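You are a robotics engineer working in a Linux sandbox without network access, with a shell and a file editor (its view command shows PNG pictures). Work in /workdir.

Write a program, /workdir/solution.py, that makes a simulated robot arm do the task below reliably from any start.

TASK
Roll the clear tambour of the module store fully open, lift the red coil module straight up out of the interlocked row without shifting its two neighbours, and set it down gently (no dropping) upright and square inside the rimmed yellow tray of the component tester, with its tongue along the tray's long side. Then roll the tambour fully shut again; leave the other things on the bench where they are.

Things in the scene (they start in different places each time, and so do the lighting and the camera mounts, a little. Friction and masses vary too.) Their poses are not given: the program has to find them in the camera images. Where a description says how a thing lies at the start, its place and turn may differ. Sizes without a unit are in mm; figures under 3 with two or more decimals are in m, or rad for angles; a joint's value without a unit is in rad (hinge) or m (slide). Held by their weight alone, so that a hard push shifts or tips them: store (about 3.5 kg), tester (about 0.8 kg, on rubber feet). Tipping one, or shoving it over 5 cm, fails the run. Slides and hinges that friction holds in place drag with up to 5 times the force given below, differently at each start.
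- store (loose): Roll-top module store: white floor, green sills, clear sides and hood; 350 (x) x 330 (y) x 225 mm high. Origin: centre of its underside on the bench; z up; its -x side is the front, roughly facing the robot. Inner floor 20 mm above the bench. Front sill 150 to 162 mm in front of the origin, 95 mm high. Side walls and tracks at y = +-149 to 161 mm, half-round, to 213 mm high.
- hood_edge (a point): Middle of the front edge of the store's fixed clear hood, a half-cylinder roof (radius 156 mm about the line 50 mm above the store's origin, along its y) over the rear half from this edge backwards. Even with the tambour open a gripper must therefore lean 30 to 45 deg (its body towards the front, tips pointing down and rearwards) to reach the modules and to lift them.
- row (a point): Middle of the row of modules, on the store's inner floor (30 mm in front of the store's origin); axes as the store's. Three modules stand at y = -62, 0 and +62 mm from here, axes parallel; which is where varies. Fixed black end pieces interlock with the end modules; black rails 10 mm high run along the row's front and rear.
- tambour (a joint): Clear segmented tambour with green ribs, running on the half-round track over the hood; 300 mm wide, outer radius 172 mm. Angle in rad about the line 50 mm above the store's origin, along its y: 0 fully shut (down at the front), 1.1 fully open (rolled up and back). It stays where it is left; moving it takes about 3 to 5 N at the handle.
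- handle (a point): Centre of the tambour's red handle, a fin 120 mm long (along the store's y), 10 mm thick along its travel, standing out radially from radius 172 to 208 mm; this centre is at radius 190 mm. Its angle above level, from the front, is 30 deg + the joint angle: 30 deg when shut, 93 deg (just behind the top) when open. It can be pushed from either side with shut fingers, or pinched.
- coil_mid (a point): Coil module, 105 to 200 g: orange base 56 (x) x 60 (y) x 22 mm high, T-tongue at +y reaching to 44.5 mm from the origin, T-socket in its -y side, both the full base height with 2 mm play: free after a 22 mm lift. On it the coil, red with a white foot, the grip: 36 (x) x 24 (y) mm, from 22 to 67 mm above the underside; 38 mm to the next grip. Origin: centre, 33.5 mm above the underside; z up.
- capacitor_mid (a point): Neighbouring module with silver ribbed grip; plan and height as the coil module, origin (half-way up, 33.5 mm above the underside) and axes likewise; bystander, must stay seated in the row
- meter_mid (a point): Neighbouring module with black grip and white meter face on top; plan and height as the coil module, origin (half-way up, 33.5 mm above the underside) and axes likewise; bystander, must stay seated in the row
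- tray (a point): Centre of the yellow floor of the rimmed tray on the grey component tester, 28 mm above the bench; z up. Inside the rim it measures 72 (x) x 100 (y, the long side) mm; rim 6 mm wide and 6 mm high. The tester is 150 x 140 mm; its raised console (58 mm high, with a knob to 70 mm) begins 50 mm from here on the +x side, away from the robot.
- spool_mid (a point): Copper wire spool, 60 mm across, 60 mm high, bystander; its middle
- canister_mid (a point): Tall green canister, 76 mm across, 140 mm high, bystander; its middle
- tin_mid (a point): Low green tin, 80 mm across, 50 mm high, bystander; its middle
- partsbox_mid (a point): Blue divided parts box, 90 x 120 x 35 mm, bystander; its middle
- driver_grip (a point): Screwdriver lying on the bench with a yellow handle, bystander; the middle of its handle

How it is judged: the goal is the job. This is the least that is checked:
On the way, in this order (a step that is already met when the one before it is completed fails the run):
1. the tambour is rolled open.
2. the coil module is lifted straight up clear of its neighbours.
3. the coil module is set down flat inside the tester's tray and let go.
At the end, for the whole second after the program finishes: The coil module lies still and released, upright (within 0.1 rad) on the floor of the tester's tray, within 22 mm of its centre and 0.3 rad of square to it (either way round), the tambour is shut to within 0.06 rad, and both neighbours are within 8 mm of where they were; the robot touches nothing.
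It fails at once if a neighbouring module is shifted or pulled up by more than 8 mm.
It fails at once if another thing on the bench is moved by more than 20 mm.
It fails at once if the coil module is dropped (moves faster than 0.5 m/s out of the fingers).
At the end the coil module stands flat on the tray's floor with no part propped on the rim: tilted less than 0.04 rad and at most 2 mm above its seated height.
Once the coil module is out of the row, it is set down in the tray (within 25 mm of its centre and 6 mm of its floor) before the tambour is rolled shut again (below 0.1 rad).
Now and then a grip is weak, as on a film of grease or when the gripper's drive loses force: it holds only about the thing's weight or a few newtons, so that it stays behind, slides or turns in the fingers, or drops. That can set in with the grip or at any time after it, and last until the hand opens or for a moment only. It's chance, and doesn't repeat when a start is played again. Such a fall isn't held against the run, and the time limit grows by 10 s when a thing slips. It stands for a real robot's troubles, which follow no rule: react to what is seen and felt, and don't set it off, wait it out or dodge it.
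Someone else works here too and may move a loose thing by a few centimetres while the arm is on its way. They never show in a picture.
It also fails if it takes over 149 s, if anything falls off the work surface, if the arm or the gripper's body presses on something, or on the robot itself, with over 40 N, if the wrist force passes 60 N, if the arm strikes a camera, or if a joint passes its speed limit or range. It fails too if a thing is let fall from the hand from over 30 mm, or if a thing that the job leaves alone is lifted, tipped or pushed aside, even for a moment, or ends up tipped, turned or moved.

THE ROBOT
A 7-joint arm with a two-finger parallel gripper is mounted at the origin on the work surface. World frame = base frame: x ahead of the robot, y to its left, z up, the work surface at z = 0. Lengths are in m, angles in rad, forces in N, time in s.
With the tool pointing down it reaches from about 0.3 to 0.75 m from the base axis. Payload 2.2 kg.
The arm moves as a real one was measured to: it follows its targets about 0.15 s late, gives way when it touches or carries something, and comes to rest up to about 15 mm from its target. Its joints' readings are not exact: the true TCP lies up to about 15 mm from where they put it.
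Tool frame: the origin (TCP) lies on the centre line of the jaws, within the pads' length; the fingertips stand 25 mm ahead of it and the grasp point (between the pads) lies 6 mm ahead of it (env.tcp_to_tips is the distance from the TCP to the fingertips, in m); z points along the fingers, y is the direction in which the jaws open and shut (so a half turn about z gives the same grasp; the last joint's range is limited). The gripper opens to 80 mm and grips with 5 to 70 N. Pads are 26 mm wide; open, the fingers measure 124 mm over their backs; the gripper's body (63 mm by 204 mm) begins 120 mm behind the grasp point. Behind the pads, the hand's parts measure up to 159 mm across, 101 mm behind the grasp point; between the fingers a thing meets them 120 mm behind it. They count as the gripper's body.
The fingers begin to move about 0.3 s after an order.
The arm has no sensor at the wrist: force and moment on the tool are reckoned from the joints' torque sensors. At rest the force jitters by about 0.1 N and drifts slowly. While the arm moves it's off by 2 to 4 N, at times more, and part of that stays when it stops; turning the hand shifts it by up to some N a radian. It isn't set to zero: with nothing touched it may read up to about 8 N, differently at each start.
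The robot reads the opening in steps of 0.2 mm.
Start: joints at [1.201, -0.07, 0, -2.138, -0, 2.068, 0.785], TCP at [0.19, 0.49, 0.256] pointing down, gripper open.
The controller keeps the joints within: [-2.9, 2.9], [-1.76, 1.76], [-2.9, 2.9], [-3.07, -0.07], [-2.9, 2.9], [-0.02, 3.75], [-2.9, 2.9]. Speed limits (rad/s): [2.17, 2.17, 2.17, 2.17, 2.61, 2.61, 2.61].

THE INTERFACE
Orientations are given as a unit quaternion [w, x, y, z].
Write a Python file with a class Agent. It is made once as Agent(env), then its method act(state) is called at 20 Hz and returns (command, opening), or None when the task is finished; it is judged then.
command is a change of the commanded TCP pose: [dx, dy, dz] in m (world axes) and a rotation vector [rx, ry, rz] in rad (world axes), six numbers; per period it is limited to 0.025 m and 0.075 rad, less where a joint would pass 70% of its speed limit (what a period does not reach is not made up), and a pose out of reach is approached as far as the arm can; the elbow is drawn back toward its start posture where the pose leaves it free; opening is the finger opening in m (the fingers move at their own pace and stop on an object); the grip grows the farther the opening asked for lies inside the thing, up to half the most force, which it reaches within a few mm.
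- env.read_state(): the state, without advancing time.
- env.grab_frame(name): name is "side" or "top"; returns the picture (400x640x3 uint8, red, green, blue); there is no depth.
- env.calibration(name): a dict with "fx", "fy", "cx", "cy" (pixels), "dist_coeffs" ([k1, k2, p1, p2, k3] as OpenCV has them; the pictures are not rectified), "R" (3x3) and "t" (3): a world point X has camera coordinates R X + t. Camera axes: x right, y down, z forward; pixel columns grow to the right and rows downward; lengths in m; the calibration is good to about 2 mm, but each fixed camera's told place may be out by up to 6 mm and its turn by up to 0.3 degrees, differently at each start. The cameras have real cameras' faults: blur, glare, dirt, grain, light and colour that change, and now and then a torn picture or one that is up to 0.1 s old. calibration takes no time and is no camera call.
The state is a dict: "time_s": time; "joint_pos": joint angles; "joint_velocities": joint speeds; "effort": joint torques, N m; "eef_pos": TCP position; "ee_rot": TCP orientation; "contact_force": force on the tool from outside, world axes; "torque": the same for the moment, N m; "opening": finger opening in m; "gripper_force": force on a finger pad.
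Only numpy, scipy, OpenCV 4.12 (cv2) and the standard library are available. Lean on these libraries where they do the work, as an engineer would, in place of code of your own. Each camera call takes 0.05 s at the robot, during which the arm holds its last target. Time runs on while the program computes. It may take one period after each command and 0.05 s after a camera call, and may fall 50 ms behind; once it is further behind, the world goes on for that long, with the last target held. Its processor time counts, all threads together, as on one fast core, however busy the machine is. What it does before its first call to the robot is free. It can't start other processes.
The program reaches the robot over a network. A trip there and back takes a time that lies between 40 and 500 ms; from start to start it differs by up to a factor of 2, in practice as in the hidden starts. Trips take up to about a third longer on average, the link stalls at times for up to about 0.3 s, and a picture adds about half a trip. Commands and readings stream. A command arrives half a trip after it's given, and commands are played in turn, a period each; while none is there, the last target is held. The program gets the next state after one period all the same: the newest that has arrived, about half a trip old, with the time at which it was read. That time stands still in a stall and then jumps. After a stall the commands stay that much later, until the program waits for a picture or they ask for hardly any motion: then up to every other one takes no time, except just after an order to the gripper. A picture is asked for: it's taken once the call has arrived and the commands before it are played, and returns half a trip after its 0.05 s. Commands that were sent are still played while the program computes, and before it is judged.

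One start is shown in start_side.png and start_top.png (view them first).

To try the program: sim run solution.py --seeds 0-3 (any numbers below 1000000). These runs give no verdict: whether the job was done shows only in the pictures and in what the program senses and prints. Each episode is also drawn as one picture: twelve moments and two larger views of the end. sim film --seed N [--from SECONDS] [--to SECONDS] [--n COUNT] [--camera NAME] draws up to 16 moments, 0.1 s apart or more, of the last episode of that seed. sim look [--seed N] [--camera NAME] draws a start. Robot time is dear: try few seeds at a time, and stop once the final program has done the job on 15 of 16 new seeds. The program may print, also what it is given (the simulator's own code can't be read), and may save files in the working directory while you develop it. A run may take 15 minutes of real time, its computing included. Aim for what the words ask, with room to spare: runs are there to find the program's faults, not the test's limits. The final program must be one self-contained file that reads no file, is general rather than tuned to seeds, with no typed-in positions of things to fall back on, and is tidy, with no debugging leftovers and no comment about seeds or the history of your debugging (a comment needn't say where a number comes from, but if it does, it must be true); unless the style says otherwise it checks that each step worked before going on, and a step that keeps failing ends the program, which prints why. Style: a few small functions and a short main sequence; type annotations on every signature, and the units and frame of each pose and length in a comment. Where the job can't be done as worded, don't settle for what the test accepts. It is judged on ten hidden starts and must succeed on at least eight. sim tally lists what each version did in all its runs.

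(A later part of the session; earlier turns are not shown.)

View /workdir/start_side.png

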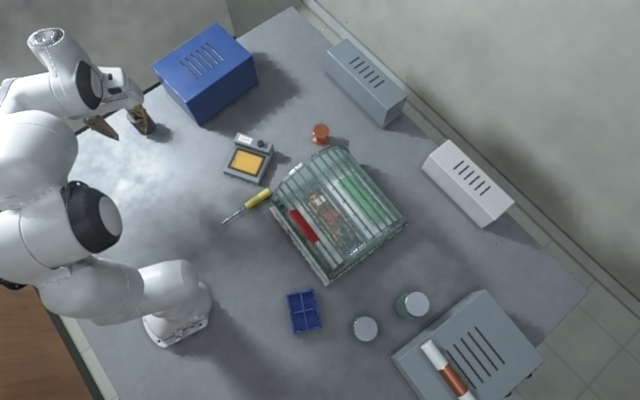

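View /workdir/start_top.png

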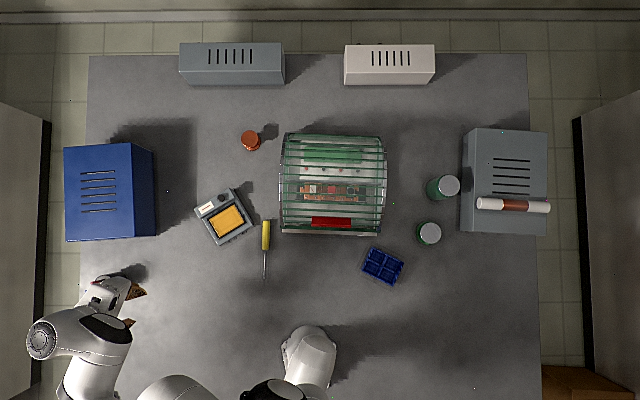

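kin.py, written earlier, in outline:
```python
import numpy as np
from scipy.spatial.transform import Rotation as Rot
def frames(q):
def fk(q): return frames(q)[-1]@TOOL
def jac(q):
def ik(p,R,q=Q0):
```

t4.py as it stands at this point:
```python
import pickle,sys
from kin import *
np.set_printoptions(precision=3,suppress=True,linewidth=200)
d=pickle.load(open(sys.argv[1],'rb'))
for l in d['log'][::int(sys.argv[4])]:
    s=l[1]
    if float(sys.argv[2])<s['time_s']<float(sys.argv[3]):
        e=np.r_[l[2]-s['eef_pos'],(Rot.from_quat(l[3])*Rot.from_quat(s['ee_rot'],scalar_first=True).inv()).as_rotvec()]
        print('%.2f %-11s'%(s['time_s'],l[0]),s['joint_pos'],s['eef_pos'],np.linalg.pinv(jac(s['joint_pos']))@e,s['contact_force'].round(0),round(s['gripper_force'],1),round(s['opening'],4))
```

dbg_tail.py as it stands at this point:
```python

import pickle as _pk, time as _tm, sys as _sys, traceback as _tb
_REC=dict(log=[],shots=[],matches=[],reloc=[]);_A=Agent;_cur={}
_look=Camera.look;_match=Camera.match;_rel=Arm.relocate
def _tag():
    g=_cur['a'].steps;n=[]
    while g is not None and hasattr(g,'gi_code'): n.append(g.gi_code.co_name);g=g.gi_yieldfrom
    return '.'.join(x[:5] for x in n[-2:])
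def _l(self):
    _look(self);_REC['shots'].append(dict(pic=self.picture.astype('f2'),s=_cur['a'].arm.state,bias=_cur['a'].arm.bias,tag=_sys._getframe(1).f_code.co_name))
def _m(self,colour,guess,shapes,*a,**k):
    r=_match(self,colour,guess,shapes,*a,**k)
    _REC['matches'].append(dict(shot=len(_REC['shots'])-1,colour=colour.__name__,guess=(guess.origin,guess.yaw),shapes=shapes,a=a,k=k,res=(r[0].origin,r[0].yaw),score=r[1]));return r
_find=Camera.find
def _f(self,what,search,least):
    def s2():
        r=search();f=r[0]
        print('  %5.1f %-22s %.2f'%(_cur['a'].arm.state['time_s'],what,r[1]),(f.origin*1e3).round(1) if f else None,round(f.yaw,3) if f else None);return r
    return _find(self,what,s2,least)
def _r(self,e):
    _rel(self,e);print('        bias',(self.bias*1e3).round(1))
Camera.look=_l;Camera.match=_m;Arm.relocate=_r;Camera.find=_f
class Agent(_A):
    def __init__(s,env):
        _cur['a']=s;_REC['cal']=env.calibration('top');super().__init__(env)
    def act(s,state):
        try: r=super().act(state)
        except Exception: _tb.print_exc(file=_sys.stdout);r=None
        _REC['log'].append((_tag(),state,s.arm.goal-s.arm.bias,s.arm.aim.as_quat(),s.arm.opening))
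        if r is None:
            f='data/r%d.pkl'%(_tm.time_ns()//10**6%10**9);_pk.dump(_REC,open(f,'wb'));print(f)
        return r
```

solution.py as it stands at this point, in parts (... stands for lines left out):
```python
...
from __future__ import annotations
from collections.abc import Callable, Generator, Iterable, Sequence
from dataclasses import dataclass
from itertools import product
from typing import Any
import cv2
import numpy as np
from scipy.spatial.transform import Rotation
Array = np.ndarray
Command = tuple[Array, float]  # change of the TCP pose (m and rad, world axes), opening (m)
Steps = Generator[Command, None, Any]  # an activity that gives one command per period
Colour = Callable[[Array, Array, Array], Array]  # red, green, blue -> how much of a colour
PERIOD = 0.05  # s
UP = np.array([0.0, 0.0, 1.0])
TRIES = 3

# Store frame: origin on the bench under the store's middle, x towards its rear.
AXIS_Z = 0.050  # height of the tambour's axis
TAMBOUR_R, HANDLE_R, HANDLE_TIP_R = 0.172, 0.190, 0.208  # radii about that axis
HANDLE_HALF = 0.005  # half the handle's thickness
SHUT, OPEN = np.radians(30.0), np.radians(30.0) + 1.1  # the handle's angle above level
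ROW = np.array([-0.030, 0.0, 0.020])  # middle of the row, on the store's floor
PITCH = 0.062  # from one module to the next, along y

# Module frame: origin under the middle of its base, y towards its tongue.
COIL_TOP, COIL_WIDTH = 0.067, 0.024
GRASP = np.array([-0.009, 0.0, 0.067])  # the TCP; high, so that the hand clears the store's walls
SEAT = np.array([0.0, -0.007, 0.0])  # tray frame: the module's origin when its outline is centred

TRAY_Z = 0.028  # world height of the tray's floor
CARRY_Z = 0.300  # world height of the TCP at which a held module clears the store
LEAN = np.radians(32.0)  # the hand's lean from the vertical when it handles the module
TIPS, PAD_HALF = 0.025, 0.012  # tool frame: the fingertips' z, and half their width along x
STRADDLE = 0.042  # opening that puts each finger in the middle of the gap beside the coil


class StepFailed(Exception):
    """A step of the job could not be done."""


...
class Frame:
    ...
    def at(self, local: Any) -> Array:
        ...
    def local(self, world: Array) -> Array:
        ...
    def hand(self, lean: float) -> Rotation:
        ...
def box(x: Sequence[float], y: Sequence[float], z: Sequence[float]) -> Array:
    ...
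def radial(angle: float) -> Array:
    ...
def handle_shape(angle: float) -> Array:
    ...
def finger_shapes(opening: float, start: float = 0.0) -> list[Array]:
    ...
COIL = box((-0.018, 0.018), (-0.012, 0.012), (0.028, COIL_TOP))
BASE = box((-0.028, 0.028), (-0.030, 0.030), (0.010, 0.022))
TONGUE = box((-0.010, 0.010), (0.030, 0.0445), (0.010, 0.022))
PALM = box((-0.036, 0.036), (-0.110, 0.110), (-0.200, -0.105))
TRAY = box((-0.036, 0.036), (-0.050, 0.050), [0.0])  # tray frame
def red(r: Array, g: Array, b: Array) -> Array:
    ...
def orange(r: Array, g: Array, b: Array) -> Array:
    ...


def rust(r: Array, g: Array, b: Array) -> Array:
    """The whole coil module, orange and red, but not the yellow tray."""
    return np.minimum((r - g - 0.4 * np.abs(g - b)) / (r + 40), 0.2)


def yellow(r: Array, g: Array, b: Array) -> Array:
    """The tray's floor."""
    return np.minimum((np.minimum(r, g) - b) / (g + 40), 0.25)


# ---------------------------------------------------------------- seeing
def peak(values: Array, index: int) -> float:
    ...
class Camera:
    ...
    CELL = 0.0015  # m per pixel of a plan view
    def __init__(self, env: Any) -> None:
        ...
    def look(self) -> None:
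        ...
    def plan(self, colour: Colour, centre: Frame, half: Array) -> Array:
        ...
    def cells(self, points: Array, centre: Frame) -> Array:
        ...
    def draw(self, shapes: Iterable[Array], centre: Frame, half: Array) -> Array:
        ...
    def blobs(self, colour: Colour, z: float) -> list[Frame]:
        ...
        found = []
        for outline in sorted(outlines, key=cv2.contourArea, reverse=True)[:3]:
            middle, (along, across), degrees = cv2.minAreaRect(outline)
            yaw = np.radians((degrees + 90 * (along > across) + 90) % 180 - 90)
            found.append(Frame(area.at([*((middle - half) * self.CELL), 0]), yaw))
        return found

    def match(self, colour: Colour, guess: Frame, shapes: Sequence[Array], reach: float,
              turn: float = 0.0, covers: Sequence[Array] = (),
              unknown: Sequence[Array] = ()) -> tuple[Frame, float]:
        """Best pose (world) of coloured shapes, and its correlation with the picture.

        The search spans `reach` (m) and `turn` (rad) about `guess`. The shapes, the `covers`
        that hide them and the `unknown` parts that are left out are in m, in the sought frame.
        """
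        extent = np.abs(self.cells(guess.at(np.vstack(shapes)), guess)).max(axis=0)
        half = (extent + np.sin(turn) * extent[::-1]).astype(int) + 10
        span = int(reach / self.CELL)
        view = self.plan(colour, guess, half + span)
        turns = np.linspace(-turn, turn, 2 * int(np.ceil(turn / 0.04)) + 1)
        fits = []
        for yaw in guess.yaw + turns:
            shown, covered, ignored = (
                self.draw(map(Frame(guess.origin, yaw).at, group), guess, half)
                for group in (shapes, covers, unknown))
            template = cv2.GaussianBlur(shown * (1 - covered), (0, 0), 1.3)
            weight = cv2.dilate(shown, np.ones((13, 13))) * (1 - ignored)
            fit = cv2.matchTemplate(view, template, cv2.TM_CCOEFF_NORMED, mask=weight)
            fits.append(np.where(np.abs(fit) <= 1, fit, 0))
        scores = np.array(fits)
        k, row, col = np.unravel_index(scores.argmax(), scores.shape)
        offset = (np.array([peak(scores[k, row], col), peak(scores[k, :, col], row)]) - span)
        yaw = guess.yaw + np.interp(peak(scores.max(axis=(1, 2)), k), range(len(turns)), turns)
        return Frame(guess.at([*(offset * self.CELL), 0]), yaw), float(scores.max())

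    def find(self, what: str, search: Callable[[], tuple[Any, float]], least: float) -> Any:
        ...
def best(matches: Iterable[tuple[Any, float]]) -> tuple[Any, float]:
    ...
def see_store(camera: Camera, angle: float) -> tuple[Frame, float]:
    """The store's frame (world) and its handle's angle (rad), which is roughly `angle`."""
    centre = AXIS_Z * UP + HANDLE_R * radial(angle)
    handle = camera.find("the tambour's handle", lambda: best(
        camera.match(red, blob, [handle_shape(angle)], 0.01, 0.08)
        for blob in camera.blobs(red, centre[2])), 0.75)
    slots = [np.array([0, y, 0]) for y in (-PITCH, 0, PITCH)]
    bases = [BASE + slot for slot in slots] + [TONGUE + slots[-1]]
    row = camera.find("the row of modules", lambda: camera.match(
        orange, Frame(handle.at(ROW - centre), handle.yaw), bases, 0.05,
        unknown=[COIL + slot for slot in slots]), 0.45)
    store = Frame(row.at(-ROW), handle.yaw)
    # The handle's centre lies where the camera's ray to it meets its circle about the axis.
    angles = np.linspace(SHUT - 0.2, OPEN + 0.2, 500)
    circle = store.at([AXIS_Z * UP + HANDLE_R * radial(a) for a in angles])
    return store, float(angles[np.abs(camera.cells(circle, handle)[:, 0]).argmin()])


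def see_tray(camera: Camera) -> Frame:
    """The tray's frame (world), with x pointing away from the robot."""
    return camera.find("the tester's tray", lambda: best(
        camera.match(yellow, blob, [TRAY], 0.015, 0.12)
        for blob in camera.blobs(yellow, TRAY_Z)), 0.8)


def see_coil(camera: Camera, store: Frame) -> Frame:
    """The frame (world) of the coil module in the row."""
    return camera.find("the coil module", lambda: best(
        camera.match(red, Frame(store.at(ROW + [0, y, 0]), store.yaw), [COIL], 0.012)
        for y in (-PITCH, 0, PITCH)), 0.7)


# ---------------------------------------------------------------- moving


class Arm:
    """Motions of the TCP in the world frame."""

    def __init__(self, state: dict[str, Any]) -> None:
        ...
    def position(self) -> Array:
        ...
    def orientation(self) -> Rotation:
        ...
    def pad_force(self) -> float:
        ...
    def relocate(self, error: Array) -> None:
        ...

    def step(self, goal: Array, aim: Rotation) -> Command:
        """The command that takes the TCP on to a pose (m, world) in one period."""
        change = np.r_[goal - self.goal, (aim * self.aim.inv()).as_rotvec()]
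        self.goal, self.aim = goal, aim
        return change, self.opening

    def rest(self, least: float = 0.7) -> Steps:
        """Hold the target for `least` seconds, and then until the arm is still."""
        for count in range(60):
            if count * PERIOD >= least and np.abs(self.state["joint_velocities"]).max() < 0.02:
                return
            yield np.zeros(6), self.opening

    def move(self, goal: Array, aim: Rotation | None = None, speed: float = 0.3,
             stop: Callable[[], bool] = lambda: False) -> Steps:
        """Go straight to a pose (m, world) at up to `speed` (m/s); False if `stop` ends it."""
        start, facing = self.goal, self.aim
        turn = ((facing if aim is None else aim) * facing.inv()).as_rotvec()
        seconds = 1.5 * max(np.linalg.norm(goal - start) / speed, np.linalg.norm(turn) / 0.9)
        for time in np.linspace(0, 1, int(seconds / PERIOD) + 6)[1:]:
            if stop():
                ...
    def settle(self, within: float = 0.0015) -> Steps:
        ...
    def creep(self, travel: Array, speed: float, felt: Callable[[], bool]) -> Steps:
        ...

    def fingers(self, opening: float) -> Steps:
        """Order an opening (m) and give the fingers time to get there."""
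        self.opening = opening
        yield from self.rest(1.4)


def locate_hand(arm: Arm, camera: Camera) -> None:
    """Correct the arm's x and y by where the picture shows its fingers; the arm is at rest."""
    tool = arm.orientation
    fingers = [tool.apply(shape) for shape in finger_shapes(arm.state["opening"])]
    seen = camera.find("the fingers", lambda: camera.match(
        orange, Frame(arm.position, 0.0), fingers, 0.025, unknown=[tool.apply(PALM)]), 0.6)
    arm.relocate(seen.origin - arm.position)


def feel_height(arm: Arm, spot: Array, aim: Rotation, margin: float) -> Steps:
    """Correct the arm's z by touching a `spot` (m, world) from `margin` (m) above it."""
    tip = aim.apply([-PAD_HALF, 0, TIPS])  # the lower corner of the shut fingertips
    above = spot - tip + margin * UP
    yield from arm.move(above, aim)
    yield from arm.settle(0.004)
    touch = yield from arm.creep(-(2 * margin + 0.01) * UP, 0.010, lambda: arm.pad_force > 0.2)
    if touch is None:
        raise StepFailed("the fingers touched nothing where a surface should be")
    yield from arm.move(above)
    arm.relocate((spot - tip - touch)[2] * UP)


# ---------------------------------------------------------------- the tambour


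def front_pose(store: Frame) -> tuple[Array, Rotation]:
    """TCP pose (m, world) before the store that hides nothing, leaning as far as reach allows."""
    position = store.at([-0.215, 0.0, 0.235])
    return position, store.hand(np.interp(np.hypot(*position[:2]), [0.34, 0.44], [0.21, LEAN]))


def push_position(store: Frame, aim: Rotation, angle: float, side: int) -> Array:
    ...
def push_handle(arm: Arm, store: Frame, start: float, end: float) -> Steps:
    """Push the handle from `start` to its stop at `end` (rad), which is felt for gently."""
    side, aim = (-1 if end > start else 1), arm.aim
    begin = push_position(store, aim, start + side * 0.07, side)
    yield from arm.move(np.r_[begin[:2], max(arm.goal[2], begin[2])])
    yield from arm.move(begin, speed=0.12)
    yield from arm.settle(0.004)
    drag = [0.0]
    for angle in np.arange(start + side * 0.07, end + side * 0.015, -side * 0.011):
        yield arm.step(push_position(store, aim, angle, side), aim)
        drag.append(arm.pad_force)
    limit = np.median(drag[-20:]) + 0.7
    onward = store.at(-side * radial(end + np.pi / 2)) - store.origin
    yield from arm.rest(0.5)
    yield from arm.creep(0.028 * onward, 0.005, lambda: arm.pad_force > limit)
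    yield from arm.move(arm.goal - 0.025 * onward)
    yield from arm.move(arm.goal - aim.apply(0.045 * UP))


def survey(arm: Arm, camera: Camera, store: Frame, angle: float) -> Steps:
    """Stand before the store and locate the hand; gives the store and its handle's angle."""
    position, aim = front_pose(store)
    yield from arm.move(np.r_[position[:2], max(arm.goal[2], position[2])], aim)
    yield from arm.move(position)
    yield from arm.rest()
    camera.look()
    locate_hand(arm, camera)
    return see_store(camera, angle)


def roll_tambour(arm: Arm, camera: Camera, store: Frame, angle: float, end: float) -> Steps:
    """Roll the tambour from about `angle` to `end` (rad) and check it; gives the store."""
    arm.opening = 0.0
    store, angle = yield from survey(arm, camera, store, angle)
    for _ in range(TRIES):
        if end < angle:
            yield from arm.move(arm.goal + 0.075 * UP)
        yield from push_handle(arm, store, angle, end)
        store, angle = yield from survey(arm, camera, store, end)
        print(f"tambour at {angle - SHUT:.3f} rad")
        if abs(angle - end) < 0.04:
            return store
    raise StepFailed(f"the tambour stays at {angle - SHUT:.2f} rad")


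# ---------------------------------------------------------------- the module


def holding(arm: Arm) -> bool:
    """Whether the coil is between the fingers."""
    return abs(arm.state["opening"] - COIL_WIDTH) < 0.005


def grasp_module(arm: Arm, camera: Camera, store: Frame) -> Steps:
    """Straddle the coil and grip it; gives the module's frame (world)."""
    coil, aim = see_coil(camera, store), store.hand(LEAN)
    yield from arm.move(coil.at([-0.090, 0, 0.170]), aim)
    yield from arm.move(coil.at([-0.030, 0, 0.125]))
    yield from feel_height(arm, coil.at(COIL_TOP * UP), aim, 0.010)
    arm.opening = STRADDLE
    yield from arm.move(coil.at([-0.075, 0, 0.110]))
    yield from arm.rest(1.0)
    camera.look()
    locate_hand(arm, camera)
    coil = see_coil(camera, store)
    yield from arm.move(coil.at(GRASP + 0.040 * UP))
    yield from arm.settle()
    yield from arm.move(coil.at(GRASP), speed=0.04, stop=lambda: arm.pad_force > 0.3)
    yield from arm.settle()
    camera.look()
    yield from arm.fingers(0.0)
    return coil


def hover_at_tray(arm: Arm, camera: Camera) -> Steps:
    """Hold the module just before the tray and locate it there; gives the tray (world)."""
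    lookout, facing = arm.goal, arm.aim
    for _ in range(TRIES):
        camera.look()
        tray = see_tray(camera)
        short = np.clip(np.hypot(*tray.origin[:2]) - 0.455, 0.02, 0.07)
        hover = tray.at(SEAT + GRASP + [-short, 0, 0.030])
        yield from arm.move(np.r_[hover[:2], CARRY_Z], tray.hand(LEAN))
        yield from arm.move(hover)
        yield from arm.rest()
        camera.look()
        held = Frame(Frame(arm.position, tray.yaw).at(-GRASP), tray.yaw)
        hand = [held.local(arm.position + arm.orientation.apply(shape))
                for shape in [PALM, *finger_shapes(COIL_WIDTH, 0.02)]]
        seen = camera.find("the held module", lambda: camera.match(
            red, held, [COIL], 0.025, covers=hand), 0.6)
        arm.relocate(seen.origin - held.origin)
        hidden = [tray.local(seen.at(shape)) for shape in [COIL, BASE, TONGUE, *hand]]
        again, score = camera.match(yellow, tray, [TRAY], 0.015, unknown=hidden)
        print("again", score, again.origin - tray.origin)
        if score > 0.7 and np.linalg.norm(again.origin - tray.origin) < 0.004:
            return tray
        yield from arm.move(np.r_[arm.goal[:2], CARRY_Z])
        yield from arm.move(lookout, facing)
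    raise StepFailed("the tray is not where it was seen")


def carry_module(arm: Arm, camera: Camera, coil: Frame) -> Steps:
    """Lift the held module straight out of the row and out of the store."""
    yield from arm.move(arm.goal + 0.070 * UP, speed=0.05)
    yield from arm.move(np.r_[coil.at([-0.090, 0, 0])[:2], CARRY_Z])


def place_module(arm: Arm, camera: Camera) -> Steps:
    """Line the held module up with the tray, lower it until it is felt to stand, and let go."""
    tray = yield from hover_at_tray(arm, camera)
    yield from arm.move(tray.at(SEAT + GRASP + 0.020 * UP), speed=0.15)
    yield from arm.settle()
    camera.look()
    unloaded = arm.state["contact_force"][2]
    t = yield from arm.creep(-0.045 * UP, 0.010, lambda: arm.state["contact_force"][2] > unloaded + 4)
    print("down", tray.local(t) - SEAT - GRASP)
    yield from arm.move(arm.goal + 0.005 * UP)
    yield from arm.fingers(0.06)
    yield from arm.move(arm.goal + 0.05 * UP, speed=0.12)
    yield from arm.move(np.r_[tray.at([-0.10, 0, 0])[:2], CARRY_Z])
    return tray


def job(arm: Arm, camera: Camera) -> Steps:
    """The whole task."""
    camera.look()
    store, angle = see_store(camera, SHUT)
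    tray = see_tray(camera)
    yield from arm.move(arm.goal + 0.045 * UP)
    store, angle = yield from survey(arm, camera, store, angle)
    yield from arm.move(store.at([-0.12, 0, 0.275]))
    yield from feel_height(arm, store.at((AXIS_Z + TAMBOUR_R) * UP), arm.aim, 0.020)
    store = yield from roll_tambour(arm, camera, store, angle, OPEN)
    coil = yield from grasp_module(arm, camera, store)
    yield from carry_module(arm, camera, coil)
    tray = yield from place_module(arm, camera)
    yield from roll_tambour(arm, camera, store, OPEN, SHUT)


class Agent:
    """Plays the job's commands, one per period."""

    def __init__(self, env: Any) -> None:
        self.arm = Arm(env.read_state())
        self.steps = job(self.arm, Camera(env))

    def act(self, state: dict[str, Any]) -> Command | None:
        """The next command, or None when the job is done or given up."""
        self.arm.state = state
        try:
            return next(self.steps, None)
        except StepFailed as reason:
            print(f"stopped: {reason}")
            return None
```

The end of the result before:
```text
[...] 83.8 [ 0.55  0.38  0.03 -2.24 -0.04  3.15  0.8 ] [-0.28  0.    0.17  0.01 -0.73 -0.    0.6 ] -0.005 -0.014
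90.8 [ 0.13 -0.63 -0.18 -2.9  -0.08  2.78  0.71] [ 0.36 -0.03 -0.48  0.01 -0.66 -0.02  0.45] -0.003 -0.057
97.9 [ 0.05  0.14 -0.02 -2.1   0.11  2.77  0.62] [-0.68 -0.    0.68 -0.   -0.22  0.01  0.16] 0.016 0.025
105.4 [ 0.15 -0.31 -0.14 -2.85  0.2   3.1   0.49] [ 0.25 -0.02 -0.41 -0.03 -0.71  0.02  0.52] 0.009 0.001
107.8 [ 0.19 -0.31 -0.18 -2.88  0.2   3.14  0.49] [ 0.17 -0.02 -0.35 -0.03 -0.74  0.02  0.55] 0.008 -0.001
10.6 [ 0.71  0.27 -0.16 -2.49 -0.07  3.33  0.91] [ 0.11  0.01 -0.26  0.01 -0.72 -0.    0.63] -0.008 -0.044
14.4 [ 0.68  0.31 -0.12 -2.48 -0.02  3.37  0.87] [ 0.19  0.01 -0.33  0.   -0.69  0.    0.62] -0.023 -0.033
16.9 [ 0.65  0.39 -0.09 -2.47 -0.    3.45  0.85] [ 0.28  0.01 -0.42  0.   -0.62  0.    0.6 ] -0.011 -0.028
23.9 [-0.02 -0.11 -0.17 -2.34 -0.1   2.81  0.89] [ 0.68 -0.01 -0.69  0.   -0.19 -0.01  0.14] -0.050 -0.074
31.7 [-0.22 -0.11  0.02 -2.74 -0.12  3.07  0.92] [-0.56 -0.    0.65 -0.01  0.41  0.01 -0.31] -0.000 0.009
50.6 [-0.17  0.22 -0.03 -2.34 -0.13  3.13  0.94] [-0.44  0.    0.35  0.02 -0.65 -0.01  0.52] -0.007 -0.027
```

```bash
cd /workdir; cat > ctl.py <<'E'
from kin import *
VL=np.array([2.17]*4+[2.61]*3)*.7*.05
LO=np.array([-2.9,-1.76,-2.9,-3.07,-2.9,-.02,-2.9]);HI=np.array([2.9,1.76,2.9,-.07,2.9,3.75,2.9])
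def ctl(q,c,w=np.array([0,.5,.5,.5,.5,0,0]),lam=.02,it=3):
    T=fk(q);p=T[:3,3]+c[:3];R=Rot.from_rotvec(c[3:]).as_matrix()@T[:3,:3];x=q.copy()
    for i in range(it):
        T=fk(x);e=np.r_[p-T[:3,3],Rot.from_matrix(R@T[:3,:3].T).as_rotvec()];J=jac(x)
        x+=J.T@np.linalg.solve(J@J.T+lam**2*np.eye(6),e)
        if i==0: n=np.linalg.svd(J)[2][-1];x+=n*(n@(w*(Q0-x)))*.05
        x=x.clip(LO,HI)
    d=x-q;return q+d/max(1,(abs(d)/VL).max())
def cmds(log):
    C=[];p=log[0][1]['eef_pos'];R=Rot.from_quat(log[0][1]['ee_rot'],scalar_first=True);last=''
    for l in log:
        if l[0]=='settl.move' and last!=l[0]: p=l[1]['eef_pos'];R=Rot.from_quat(l[1]['ee_rot'],scalar_first=True)
        R2=Rot.from_quat(l[3]);C.append(np.r_[l[2]-p,(R2*R.inv()).as_rotvec()]);p=l[2];R=R2;last=l[0]
    return C
if __name__=='__main__':
  import pickle,glob
  np.set_printoptions(precision=2,suppress=True,linewidth=200)
  logs=[pickle.load(open(f,'rb'))['log'] for f in sorted(glob.glob('data/r*'))]
  for w in ([0,0,.5,0,.5,0,0],[0,.5,.5,.5,.5,.5,0],[0,.5,.5,.5,.5,.5,.5],[0,.4,.4,.4,.4,.4,0],[0,0,.4,0,.4,0,0]):
   for lam,it in((.002,3),(.02,3),(.05,8)):
    o=[]
    for log in logs:
        q=Q0.copy();Q=[]
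        for c in cmds(log): q=ctl(q,c,np.array(w),lam,it);Q.append(q)
        Q=np.array(Q);M=np.array([l[1]['joint_pos'] for l in log]);o.append((np.median(abs(Q[:-12]-M[12:]).max(1)).round(3),Q[:,0].min().round(2),Q[200:,0].max().round(2)))
    print(w,lam,it,np.array(o).ravel())
E
python3 ctl.py
```

```text
[0, 0, 0.5, 0, 0.5, 0, 0] 0.002 3 [ 0.06 -0.61  2.9   0.04 -0.97  0.58]
[0, 0, 0.5, 0, 0.5, 0, 0] 0.02 3 [ 0.07 -0.46  1.58  0.04 -0.96  0.58]
[0, 0, 0.5, 0, 0.5, 0, 0] 0.05 8 [ 0.07 -0.45  1.27  0.04 -0.94  0.58]
[0, 0.5, 0.5, 0.5, 0.5, 0.5, 0] 0.002 3 [ 0.06 -0.63  2.9   0.04 -0.9   0.56]
[0, 0.5, 0.5, 0.5, 0.5, 0.5, 0] 0.02 3 [ 0.07 -0.45  1.55  0.04 -0.89  0.56]
[0, 0.5, 0.5, 0.5, 0.5, 0.5, 0] 0.05 8 [ 0.07 -0.44  1.26  0.04 -0.87  0.56]
[0, 0.5, 0.5, 0.5, 0.5, 0.5, 0.5] 0.002 3 [ 0.18 -0.49  2.9   0.07 -1.3   0.7 ]
[0, 0.5, 0.5, 0.5, 0.5, 0.5, 0.5] 0.02 3 [ 0.19 -0.49  1.67  0.07 -1.25  0.69]
[0, 0.5, 0.5, 0.5, 0.5, 0.5, 0.5] 0.05 8 [ 0.2  -0.48  1.29  0.07 -1.2   0.66]
[0, 0.4, 0.4, 0.4, 0.4, 0.4, 0] 0.002 3 [ 0.09 -0.8   2.9   0.06 -0.84  0.54]
[0, 0.4, 0.4, 0.4, 0.4, 0.4, 0] 0.02 3 [ 0.11 -0.45  1.56  0.06 -0.83  0.54]
[0, 0.4, 0.4, 0.4, 0.4, 0.4, 0] 0.05 8 [ 0.11 -0.45  1.27  0.05 -0.81  0.53]
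[0, 0, 0.4, 0, 0.4, 0, 0] 0.002 3 [ 0.07 -0.47  2.9   0.04 -0.95  0.59]
[0, 0, 0.4, 0, 0.4, 0, 0] 0.02 3 [ 0.07 -0.46  1.6   0.04 -0.94  0.58]
[0, 0, 0.4, 0, 0.4, 0, 0] 0.05 8 [ 0.07 -0.46  1.28  0.05 -0.92  0.56]
```

```bash
cd /workdir; cat > ks.py <<'E'
import os;os.environ['OMP_NUM_THREADS']='1';os.environ['OPENBLAS_NUM_THREADS']='1'
from ctl import *
import solution as S
from solution import Frame,UP
from multiprocessing import Pool
np.set_printoptions(precision=2,suppress=True,linewidth=200)
W=np.array([0,.5,.5,.5,.5,.5,0])
class K:
    def __init__(s,p,R):
        s.q=Q0.copy();T=fk(s.q);s.p=T[:3,3];s.R=Rot.from_matrix(T[:3,:3]);s.loss=0;s.v=0;s.mv(p,R);s.wait(4)
    def st(s,p,R):
        c=np.r_[p-s.p,(R*s.R.inv()).as_rotvec()];a=fk(s.q)[:3,3];q=ctl(s.q,c,W,.004,3);s.v=max(s.v,(abs(q-s.q)/VL).max());s.q=q
        s.loss+=np.linalg.norm(fk(q)[:3,3]-a-c[:3]);s.p=p;s.R=R
    def wait(s,t):
        for i in range(int(t*20)): s.st(s.p,s.R)
    def mv(s,p,R=None,v=.3):
        R=s.R if R is None else R;p0,R0=s.p,s.R;rv=(R*R0.inv()).as_rotvec();n=int(30*max(np.linalg.norm(p-p0)/v,np.linalg.norm(rv)/.9))+5
        for i in range(1,n+1): u=i/n;u=u*u*(3-2*u);s.st(p0+(p-p0)*u,Rot.from_rotvec(rv*u)*R0)
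    def take(s):
        r=(s.loss*1e3,s.v,abs(s.q[2]));s.loss=0;s.v=0;return r
def layout(i):
    g=np.random.default_rng(i);U=g.uniform
    return Frame(np.array([U(.55,.71),U(-.22,.05),0]),U(-.25,.12)),Frame(np.array([U(.41,.63),U(.23,.41),.028]),U(.36,.88)),g.choice([-.062,0,.062])
G=np.array([-.009,0,.07])
def run(a):
    i,L,short,vh=a;st,tr,y=layout(i);L=np.radians(L);co=Frame(st.at([-.03,y,.02]),st.yaw);o=[]
    k=K(st.at([-.02,0,.28]),st.hand(L));k.take()
    k.mv(st.at([-.13,y,.26]));k.mv(co.at([-.075,0,.11]),v=vh);k.wait(2);k.mv(co.at(G+.04*UP),v=vh);k.wait(2);k.mv(co.at(G),v=.04);k.wait(3);o+=k.take()
    k.mv(k.p+.07*UP,v=.05);k.mv(k.p+st.at([-.07,0,.03])-st.origin,v=vh);k.mv(np.r_[k.p[:2],.3],v=vh);k.wait(.6);o+=k.take()
    sh=np.clip(np.hypot(*tr.origin[:2])-short,0,.07);h=tr.at(G+[-sh,0,.03])
    k.mv(np.r_[h[:2],.3],tr.hand(L));k.mv(h,v=vh);k.wait(1.5);k.mv(tr.at(G+.02*UP),v=.1);k.wait(2);k.mv(tr.at(G),v=.015);k.wait(2);o+=k.take()
    k.mv(k.p+.05*UP,v=.12);k.mv(np.r_[tr.at([-.08,0,0])[:2],.3],v=vh);o+=k.take()
    return o
if __name__=='__main__':
  with Pool(4) as P:
    for L,short,vh in((32,.455,.3),(32,.52,.15),(28,.50,.15),(25,.48,.15),(22,.46,.15),(37,.52,.15)):
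        O=np.array(P.map(run,[(i,L,short,vh) for i in range(80)]))
        print(L,short,vh,'loss>3mm',(O[:,0::3]>3).sum(0),'sat',(O[:,1::3]>.99).sum(0),'q3>1',(O[:,2::3]>1).sum(0))
        print('   bad tray r',np.sort([np.hypot(*layout(i)[1].origin[:2]) for i in range(80) if O[i,6]>3]),' bad store r',np.sort([np.hypot(*layout(i)[0].origin[:2]) for i in range(80) if max(O[i,0],O[i,3])>3]))
E
time python3 ks.py; python3 t4.py data/r213821231.pkl 49.9 50.5 1
```

```text
32 0.455 0.3 loss>3mm [61 13 42 31] sat [64 21 52 33] q3>1 [27  2 35  7]
   bad tray r [0.54 0.54 0.54 0.55 0.55 0.55 0.56 0.56 0.56 0.56 0.56 0.57 0.57 0.58 0.58 0.59 0.59 0.59 0.59 0.59 0.59 0.6  0.61 0.61 0.61 0.61 0.62 0.62 0.62 0.62 0.62 0.63 0.63 0.64 0.65 0.66 0.66 0.66 0.66
 0.68 0.68 0.68]  bad store r [0.55 0.55 0.56 0.56 0.58 0.58 0.58 0.59 0.59 0.59 0.6  0.6  0.6  0.6  0.6  0.61 0.61 0.61 0.61 0.61 0.61 0.61 0.61 0.61 0.62 0.62 0.62 0.62 0.63 0.63 0.63 0.63 0.64 0.64 0.64 0.64 0.65 0.65 0.65
 0.65 0.65 0.65 0.65 0.65 0.65 0.66 0.67 0.67 0.67 0.67 0.68 0.68 0.68 0.68 0.68 0.68 0.68 0.69 0.7  0.7  0.71]
32 0.52 0.15 loss>3mm [30  9 22 25] sat [41 17 34 27] q3>1 [28 10 26 10]
   bad tray r [0.53 0.54 0.54 0.55 0.55 0.56 0.56 0.56 0.56 0.56 0.57 0.58 0.58 0.59 0.6  0.61 0.61 0.61 0.62 0.62 0.63 0.66]  bad store r [0.55 0.58 0.58 0.59 0.6  0.6  0.6  0.6  0.6  0.61 0.61 0.61 0.61 0.61 0.62 0.62 0.63 0.63 0.64 0.64 0.65 0.65 0.65 0.65 0.65 0.65 0.65 0.65 0.67 0.68 0.68]
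28 0.5 0.15 loss>3mm [1 1 6 6] sat [1 1 7 8] q3>1 [1 0 7 0]
   bad tray r [0.53 0.55 0.55 0.56 0.57 0.57]  bad store r [0.55]
25 0.48 0.15 loss>3mm [0 0 0 0] sat [0 0 0 1] q3>1 [0 0 0 0]
   bad tray r []  bad store r []
22 0.46 0.15 loss>3mm [0 0 0 0] sat [0 0 0 0] q3>1 [0 0 0 0]
   bad tray r []  bad store r []
37 0.52 0.15 loss>3mm [43 35 27 35] sat [46 37 40 33] q3>1 [37 14 34 16]
   bad tray r [0.49 0.53 0.54 0.55 0.56 0.56 0.59 0.59 0.59 0.59 0.6  0.61 0.61 0.61 0.62 0.63 0.63 0.64 0.65 0.65 0.66 0.66 0.67 0.68 0.68 0.68 0.68]  bad store r [0.55 0.56 0.58 0.58 0.59 0.6  0.6  0.6  0.6  0.61 0.61 0.61 0.61 0.61 0.62 0.62 0.63 0.63 0.63 0.63 0.64 0.64 0.64 0.64 0.65 0.65 0.65 0.65 0.65 0.65 0.65 0.65 0.65 0.66 0.67 0.67 0.67 0.67 0.68
 0.68 0.68 0.68 0.68 0.68 0.68 0.69 0.69 0.69 0.7  0.7  0.71 0.71 0.72]
49.92 settl.rest  [ 0.089  0.394 -0.198 -2.232 -0.144  3.132  1.073] [ 0.672 -0.069  0.095] [ 0.011  0.028 -0.012  0.006 -0.003  0.063  0.008] [ 5. -2.  2.] 0.0 0.042
49.94 settl.rest  [ 0.089  0.395 -0.198 -2.232 -0.144  3.132  1.073] [ 0.672 -0.069  0.095] [ 0.011  0.028 -0.012  0.006 -0.003  0.062  0.008] [ 5. -2.  2.] 0.0 0.042
49.99 settl.rest  [ 0.089  0.395 -0.198 -2.232 -0.143  3.136  1.072] [ 0.673 -0.069  0.095] [ 0.012  0.027 -0.012  0.006 -0.003  0.058  0.008] [ 5. -2.  2.] 0.0 0.042
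50.08 settl.rest  [ 0.089  0.399 -0.198 -2.232 -0.142  3.15   1.072] [ 0.675 -0.069  0.096] [ 0.012  0.023 -0.013  0.006 -0.002  0.044  0.008] [ 5. -2.  1.] 0.0 0.042
50.12 settl.rest  [ 0.089  0.404 -0.198 -2.232 -0.141  3.163  1.071] [ 0.676 -0.069  0.095] [ 0.013  0.019 -0.013  0.006 -0.002  0.032  0.007] [ 5. -3.  1.] 0.0 0.042
50.17 settl.rest  [ 0.089  0.409 -0.198 -2.232 -0.14   3.175  1.071] [ 0.678 -0.068  0.095] [ 0.013  0.014 -0.013  0.006 -0.001  0.019  0.006] [ 5. -3.  0.] 0.0 0.042
50.21 settl.rest  [ 0.089  0.412 -0.198 -2.232 -0.139  3.182  1.071] [ 0.678 -0.068  0.094] [ 0.013  0.011 -0.013  0.006 -0.001  0.012  0.006] [ 4. -3.  1.] 0.0 0.042
50.26 settl.rest  [ 0.089  0.417 -0.198 -2.231 -0.138  3.191  1.07 ] [ 0.679 -0.068  0.093] [ 0.014  0.007 -0.014  0.006 -0.001  0.003  0.005] [-1. -2.  5.] 0.0 0.042
50.33 settl.rest  [ 0.089  0.418 -0.198 -2.231 -0.136  3.197  1.067] [ 0.68  -0.068  0.094] [ 0.014  0.005 -0.014  0.006  0.    -0.003  0.006] [ 3. -2.  2.] 0.0 0.042
50.38 settl.rest  [ 0.089  0.418 -0.197 -2.231 -0.135  3.198  1.066] [ 0.68  -0.068  0.094] [ 0.015  0.005 -0.014  0.006  0.    -0.003  0.006] [ 4. -2.  1.] 0.0 0.042
50.39 settl.rest  [ 0.089  0.418 -0.197 -2.231 -0.135  3.198  1.065] [ 0.68  -0.068  0.094] [ 0.015  0.005 -0.014  0.006  0.    -0.003  0.006] [ 4. -2.  1.] 0.0 0.042
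50.44 settl.rest  [ 0.089  0.418 -0.197 -2.231 -0.133  3.198  1.064] [ 0.68  -0.068  0.094] [ 0.015  0.005 -0.014  0.006  0.    -0.003  0.006] [ 4. -2.  1.] 0.0 0.042

real	1m48.725s
user	7m8.393s
sys	0m0.170s
```

```bash
cd /workdir; python3 - <<'E'
s=open('solution.py').read()
def rep(a,b):
    global s
    assert s.count(a)==1,(a,s.count(a));s=s.replace(a,b)
def cut(a,b,new):
    global s
    i=s.index(a);j=s.index(b,i);s=s[:i]+new+s[j:]
rep("[-0.009, 0.0, 0.067]","[-0.007, 0.0, 0.072]")
rep("CARRY_Z = 0.300","CARRY_Z = 0.320")
rep("LEAN = np.radians(32.0)  # the hand's lean from the vertical when it handles the module\n",
"""# The hand's lean from the vertical: enough to pass under the open tambour's edge, and little
# enough to keep the arm off the singularity that it meets here when the hand leans 30 deg or more.
LEAN = np.radians(24.0)
WRIST = np.array([-0.088, 0.0, -0.287])  # tool frame: a point on the sixth joint's axis
WRIST_SLACK = 0.035  # rad that friction holds this joint back by when the arm turns from down to up
""")
rep("PITCH = 0.062  # from one module to the next, along y","SLOTS = np.outer([-1, 0, 1], [0.0, 0.062, 0.0])  # the modules' places, from the row's middle")
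rep("shapes: Sequence[Array], reach: float,\n              turn: float = 0.0, covers","shapes: Sequence[Array],\n              reach: float | tuple[float, float], turn: float = 0.0, covers")
rep("span = int(reach / self.CELL)","span = (np.asarray(reach) / self.CELL).astype(int)")
cut("    slots = [np.array","    # The handle's centre",'''    bases = [BASE + slot for slot in SLOTS] + [TONGUE + SLOTS[-1]]
    row = camera.find("the row of modules", lambda: camera.match(
        orange, Frame(handle.at(ROW - centre), handle.yaw), bases, (0.05, 0.002),
        unknown=[COIL + slot for slot in SLOTS]), 0.4)
    store = Frame(row.at(-ROW), handle.yaw)
''')
cut("def see_coil","# ---------------------------------------------------------------- moving",'''def match_module(camera: Camera, store: Frame, tray: Frame) -> tuple[Frame | None, float]:
    """Best pose (world) of the upright coil module, wherever it stands, and its score."""
    in_row = best(camera.match(red, Frame(store.at(ROW + slot), store.yaw), [COIL], 0.008)
                  for slot in SLOTS)
    if in_row[1] > 0.85:
        return in_row
    matches = []
    for blob in camera.blobs(red, TRAY_Z + COIL_TOP):
        floor = 0.0
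        if np.all(np.abs(tray.local(blob.origin)[:2]) < 0.07):
            floor = TRAY_Z
        elif np.all(np.abs(store.local(blob.origin)[:2]) < 0.15):
            floor = ROW[2]
        for side in (-1, 1):
            guess = Frame(np.r_[blob.origin[:2], floor], blob.yaw + side * np.pi / 2)
            module, score = camera.match(rust, guess, [BASE, TONGUE, COIL], 0.015, 0.6)
            matches.append((module, (score + camera.match(red, module, [COIL], 0.004)[1]) / 2))
    return best(matches)


def see_module(camera: Camera, store: Frame, tray: Frame) -> Frame:
    """The coil module's frame (world)."""
    return camera.find("the coil module upright", lambda: match_module(camera, store, tray), 0.75)


def is_seated(camera: Camera, module: Frame, tray: Frame) -> bool:
    """Whether the module's whole outline lies inside the rim of the tray."""
    if np.linalg.norm(module.origin - tray.origin) > 0.06:
        return False
    guess = Frame(module.at(-SEAT), tray.yaw)
    parts = [guess.local(module.at(shape)) for shape in (BASE, TONGUE, COIL)]
    tray, score = camera.match(yellow, guess, [TRAY], 0.02, unknown=parts)
    room = TRAY.max(axis=0) - np.abs(tray.local(module.at(np.vstack([BASE, TONGUE])))).max(axis=0)
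    print(f"room to the rim: {room[0] * 1e3:.1f} and {room[1] * 1e3:.1f} mm", score)
    return score > 0.5 and room[:2].min() > 0


''')
cut("    def rest(","    def move(",'''    def rest(self, least: float = 0.7) -> Steps:
        """Hold the target for `least` seconds, and then until the TCP is still."""
        trail = []
        while len(trail) * PERIOD < least + 1.5:
            trail.append(self.position)
            if len(trail) * PERIOD > least and np.linalg.norm(trail[-1] - trail[-4]) < 0.0005:
                return
            yield np.zeros(6), self.opening

''')
rep("        yield from self.rest(1.4)\n",'''        yield from self.rest(1.1)

    def reverse_wrist(self) -> Command:
        """The command that takes up the wrist's slack, so that a lift starts straight up."""
        turn = self.aim.apply([0, -WRIST_SLACK, 0])
        return np.r_[np.cross(turn, -self.aim.apply(WRIST)), turn], self.opening
''')
cut("def locate_hand","# ---------------------------------------------------------------- the tambour",'''def locate_hand(arm: Arm, camera: Camera) -> None:
    """Correct the arm's x and y by where the picture shows its fingers; the arm is at rest."""
    tool = arm.orientation
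    fingers = [tool.apply(shape) for shape in finger_shapes(arm.state["opening"])]
    seen = camera.find("the fingers", lambda: camera.match(
        amber, Frame(arm.position, 0.0), fingers, 0.025, unknown=[tool.apply(PALM)]), 0.5)
    arm.relocate(seen.origin - arm.position)


def touch(arm: Arm, spot: Array, margin: float) -> Steps:
    """Feel for a surface within `margin` (m) of `spot`; gives the point touched (m, world)."""
    tip = arm.aim.apply([-PAD_HALF, 0, TIPS])  # the lower corner of the shut fingertips
    above = spot - tip + margin * UP
    yield from arm.move(above, speed=0.15)
    yield from arm.settle(0.006)
    touched = yield from arm.creep(-(margin + 0.035) * UP, 0.012, lambda: arm.pad_force > 0.2)
    if touched is None:
        raise StepFailed("the fingers touched nothing where a surface should be")
    yield from arm.move(above + 0.005 * UP)
    return touched + tip


''')
rep('''def yellow(''','''def amber(r: Array, g: Array, b: Array) -> Array:
    """The fingers, which glare can turn almost grey, but nothing red."""
    return np.minimum(np.minimum(r - b, 2 * (g - b)) / (r + 40), 0.2)


def yellow(''')
rep("[-0.215, 0.0, 0.235]","[-0.225, 0.0, 0.235]")
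rep("[0.34, 0.44], [0.21, LEAN]","[0.32, 0.38], [0.21, LEAN]")
cut("    drag = [0.0]","# ---------------------------------------------------------------- the module",'''    drag = [0.0]
    for angle in np.arange(start + side * 0.07, end + side * 0.005, -side * 0.012):
        yield arm.step(push_position(store, aim, angle, side), aim)
        drag.append(arm.pad_force)
    limit = np.median(drag[-20:]) + 0.7
    onward = store.at(-side * radial(end + np.pi / 2)) - store.origin
    yield from arm.rest(0.3)
    stop = yield from arm.creep(0.028 * onward, 0.005, lambda: arm.pad_force > limit)
    print("drag", np.round(drag[::8], 1), stop is not None and ((stop - push_position(store, aim, end, side)) @ onward))
    yield from arm.move(arm.goal - 0.020 * onward)
    yield from arm.move(arm.goal - aim.apply(0.045 * UP))
    return stop is not None


def step_back(arm: Arm, camera: Camera, store: Frame) -> Steps:
    """Stand before the store with shut fingers, and take a picture."""
    position, aim = front_pose(store)
    arm.opening = 0.0
    yield from arm.move(np.r_[position[:2], max(arm.goal[2], position[2])], aim)
    yield from arm.move(position)
    yield from arm.rest(0.5)
    camera.look()


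def find_bearings(arm: Arm, camera: Camera, store: Frame) -> Steps:
    """Tie the arm's readings to the world, feeling its height on top of the tambour."""
    top = AXIS_Z + TAMBOUR_R
    yield from arm.move(np.r_[arm.goal[:2], top + 0.065])
    yield from arm.move(store.at([-0.01, 0, top + 0.075]), store.hand(LEAN), speed=0.4)
    touched = yield from touch(arm, store.at(top * UP), 0.020)
    arm.relocate((top - touched[2]) * UP)
    yield from step_back(arm, camera, store)
    locate_hand(arm, camera)
    # The tambour is round: it is lower where the fingers came down beside its top.
    beside = see_store(camera, SHUT)[0].local(touched + arm.bias)[0]
    arm.relocate(-beside**2 / (2 * TAMBOUR_R) * UP)


def roll_tambour(arm: Arm, camera: Camera, start: float, end: float) -> Steps:
    """Roll the tambour from about `start` to `end` (rad) and check it; gives the store."""
    store, angle = see_store(camera, start)
    for _ in range(TRIES):
        locate_hand(arm, camera)
        if end < angle:
            yield from arm.move(arm.goal + 0.075 * UP)
        stop_felt = yield from push_handle(arm, store, angle, end)
        yield from step_back(arm, camera, store)
        store, angle = see_store(camera, end)
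        print(f"tambour at {angle - SHUT:.3f} rad")
        short = (end - angle) * np.sign(end - start)
        if short < (0.06 if stop_felt else 0.02):
            return store
    raise StepFailed(f"the tambour stays at {angle - SHUT:.2f} rad")


''')
cut("def holding","class Agent",'''def holding(arm: Arm) -> bool:
    """Whether the coil is between the fingers."""
    return abs(arm.state["opening"] - COIL_WIDTH) < 0.005


def facing_away(module: Frame) -> Frame:
    """The module's frame (world), turned by half a turn if its x points at the robot."""
    bearing = np.arctan2(module.origin[1], module.origin[0])
    return Frame(module.origin, bearing + (module.yaw - bearing + np.pi / 2) % np.pi - np.pi / 2)


def grasp_module(arm: Arm, camera: Camera, module: Frame) -> Steps:
    """Come in from before and above the module (world), straddle its coil and grip it."""
    doorway = module.at([-0.095, 0, 0.115])
    arm.opening = STRADDLE
    if np.linalg.norm((doorway - arm.goal)[:2]) > 0.15:
        yield from arm.move(np.r_[arm.goal[:2], CARRY_Z])
    yield from arm.move(np.r_[doorway[:2], arm.goal[2]], module.hand(LEAN))
    yield from arm.move(doorway, speed=0.2)
    yield from arm.rest(0.6)
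    camera.look()
    locate_hand(arm, camera)
    module = camera.find("the coil", lambda: camera.match(red, module, [COIL], 0.045), 0.7)
    arm.opening = 0.0
    yield from arm.move(module.at(GRASP + 0.050 * UP), speed=0.2)
    top = yield from touch(arm, module.at(COIL_TOP * UP), 0.008)
    print("coil top", top - module.at(COIL_TOP * UP))
    module = Frame(np.r_[module.origin[:2], top[2] - COIL_TOP], module.yaw)
    arm.opening = STRADDLE
    yield from arm.move(module.at(GRASP + 0.035 * UP))
    yield from arm.settle(0.003)
    clear = yield from arm.move(module.at(GRASP), speed=0.04, stop=lambda: arm.pad_force > 0.3)
    if clear:
        yield from arm.settle()
        yield from arm.fingers(0.0)
    print("grip", arm.state["opening"], arm.pad_force, module.local(arm.position) - GRASP)
    return clear and holding(arm) and arm.pad_force > FIRM


def withdraw(arm: Arm) -> Steps:
    """Move the hand forwards, from under the tambour's edge, and up to the carrying height."""
    forwards = arm.aim.apply([-np.cos(LEAN), 0, -np.sin(LEAN)])
    yield from arm.move(arm.goal + 0.070 * forwards + 0.020 * UP, speed=0.2)
    yield from arm.move(np.r_[arm.goal[:2], CARRY_Z], speed=0.25)


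def lift_module(arm: Arm) -> Steps:
    """Lift the gripped module straight up and take it out; gives whether it came along."""
    yield arm.reverse_wrist()
    yield from arm.move(arm.goal + 0.075 * UP, speed=0.05)
    if holding(arm):
        yield from withdraw(arm)
    return holding(arm)


def locate_held_module(arm: Arm, camera: Camera, yaw: float) -> list[Array]:
    """Correct the arm's x and y by the coil it holds; gives hand and module (m, world)."""
    held = Frame(Frame(arm.position, yaw).at(-GRASP), yaw)
    hand = [held.local(arm.position + arm.orientation.apply(shape))
            for shape in [PALM, *finger_shapes(COIL_WIDTH, 0.02)]]
    seen = camera.find("the held coil", lambda: camera.match(
        red, held, [COIL], 0.025, covers=hand[1:], unknown=hand[:1]), 0.55)
    arm.relocate(seen.origin - held.origin)
    return [seen.at(shape) for shape in [COIL, BASE, TONGUE, *hand]]


def hover_at_tray(arm: Arm, camera: Camera, tray: Frame) -> Steps:
    """Bring the held module just before the tray; gives the tray (world) as it is now."""
    lookout, facing = arm.goal, arm.aim
    for _ in range(TRIES):
        short = np.clip(np.hypot(*tray.origin[:2]) - 0.44, 0.04, 0.08)
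        hover = tray.at(GRASP + [-short, 0, 0.050])
        yield from arm.move(np.r_[hover[:2], CARRY_Z], tray.hand(LEAN))
        yield from arm.move(hover, speed=0.2, stop=lambda: not holding(arm))
        yield from arm.rest(0.6)
        camera.look()
        if not holding(arm):
            return tray
        hidden = [tray.local(shape) for shape in locate_held_module(arm, camera, tray.yaw)]
        again, score = camera.match(yellow, tray, [TRAY], 0.015, unknown=hidden)
        print("again", score, again.origin - tray.origin)
        if score > 0.7 and np.linalg.norm(again.origin - tray.origin) < 0.004:
            return tray
        yield from arm.move(np.r_[arm.goal[:2], CARRY_Z])
        yield from arm.move(lookout, facing)
        camera.look()
        tray = see_tray(camera)
    raise StepFailed("the tray is never where it was seen")


def set_down(arm: Arm, seat: Frame) -> Steps:
    """Lower the held module onto its `seat` (world) until it is felt to stand."""
    yield from arm.move(seat.at(GRASP + 0.050 * UP), speed=0.15)
    yield from arm.move(seat.at(GRASP + 0.014 * UP), speed=0.08)
    yield from arm.settle(0.002)
    unloaded = arm.state["contact_force"][2]
    t = yield from arm.creep(-0.035 * UP, 0.010, lambda: arm.state["contact_force"][2] > unloaded + 4)
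    print("down", t is not None and seat.local(t) - GRASP)
    yield from arm.move(arm.goal + 0.005 * UP)


def transfer(arm: Arm, camera: Camera, module: Frame, tray: Frame) -> Steps:
    """One try at taking the module to the tray; gives the tray (world) as last seen."""
    grip = facing_away(module)
    if (yield from grasp_module(arm, camera, grip)) and (yield from lift_module(arm)):
        tray = yield from hover_at_tray(arm, camera, tray)
        if holding(arm):
            yield from set_down(arm, Frame(tray.at(SEAT * np.cos(module.yaw - grip.yaw)), tray.yaw))
    if not holding(arm):
        print("the module is not in the fingers")
    yield from arm.fingers(STRADDLE)
    yield from arm.move(np.r_[arm.goal[:2], max(arm.goal[2], 0.150)], speed=0.1)
    yield from withdraw(arm)
    return tray


def deliver_module(arm: Arm, camera: Camera, store: Frame) -> Steps:
    """Take the module to the tray, from wherever it is, until it is seen to sit there."""
    tray = see_tray(camera)
    module = see_module(camera, store, tray)
    for _ in range(TRIES):
        tray = yield from transfer(arm, camera, module, tray)
        yield from step_back(arm, camera, store)
        module = see_module(camera, store, tray)
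        if is_seated(camera, module, tray):
            return
    raise StepFailed("the coil module is still not seated in the tray")


def job(arm: Arm, camera: Camera) -> Steps:
    """The whole task."""
    camera.look()
    store, _ = see_store(camera, SHUT)
    yield from find_bearings(arm, camera, store)
    store = yield from roll_tambour(arm, camera, SHUT, OPEN)
    yield from deliver_module(arm, camera, store)
    yield from roll_tambour(arm, camera, OPEN, SHUT)
    print("done")


''')
rep("STRADDLE = 0.042","FIRM = 20.0  # N on a pad; a weaker grip is taken anew\nSTRADDLE = 0.042")
open('solution.py','w').write(s)
E
python3 - <<'E'
import sys;sys.path.insert(0,'/workdir')
import solution as S,numpy as np
a=S.Arm(dict(eef_pos=np.zeros(3),ee_rot=S.Frame(np.zeros(3),0).hand(S.LEAN).as_quat(scalar_first=True)))
print(a.reverse_wrist(), a.aim.apply([-np.cos(S.LEAN), 0, -np.sin(S.LEAN)]), a.aim.apply(S.WRIST))
from kin import *
q=np.array([0,.3,0,-2.3,0,3.02,.785]);T=fk(q);print(np.linalg.inv(T)@frames(q)[5][:,3], jac(q)[:,5]*-.035)
E
cat >> dbg_tail.py <<'E'
E
sed -i "s/_REC\['log'\].append((_tag(),state,s.arm.goal-s.arm.bias,s.arm.aim.as_quat(),s.arm.opening))/_REC['log'].append((_tag(),state,s.arm.goal-s.arm.bias,s.arm.aim.as_quat(),s.arm.opening,r))/" dbg_tail.py
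```

```text
(array([-7.92381526e-03, -3.77191214e-19, -6.89938959e-03,  1.74338055e-18,
        3.50000000e-02, -3.91569682e-18]), 0.0) [-1.00000000e+00  4.98108728e-17  1.89656573e-17] [-1.97125417e-01  3.51473631e-17  2.26394722e-01]
[-8.7999993e-02 -3.5038378e-05 -2.8730000e-01  1.0000000e+00] [-7.92566364e-03 -6.72297982e-19 -6.91254917e-03 -1.26667756e-18
  3.50000000e-02 -1.95169231e-18]
```

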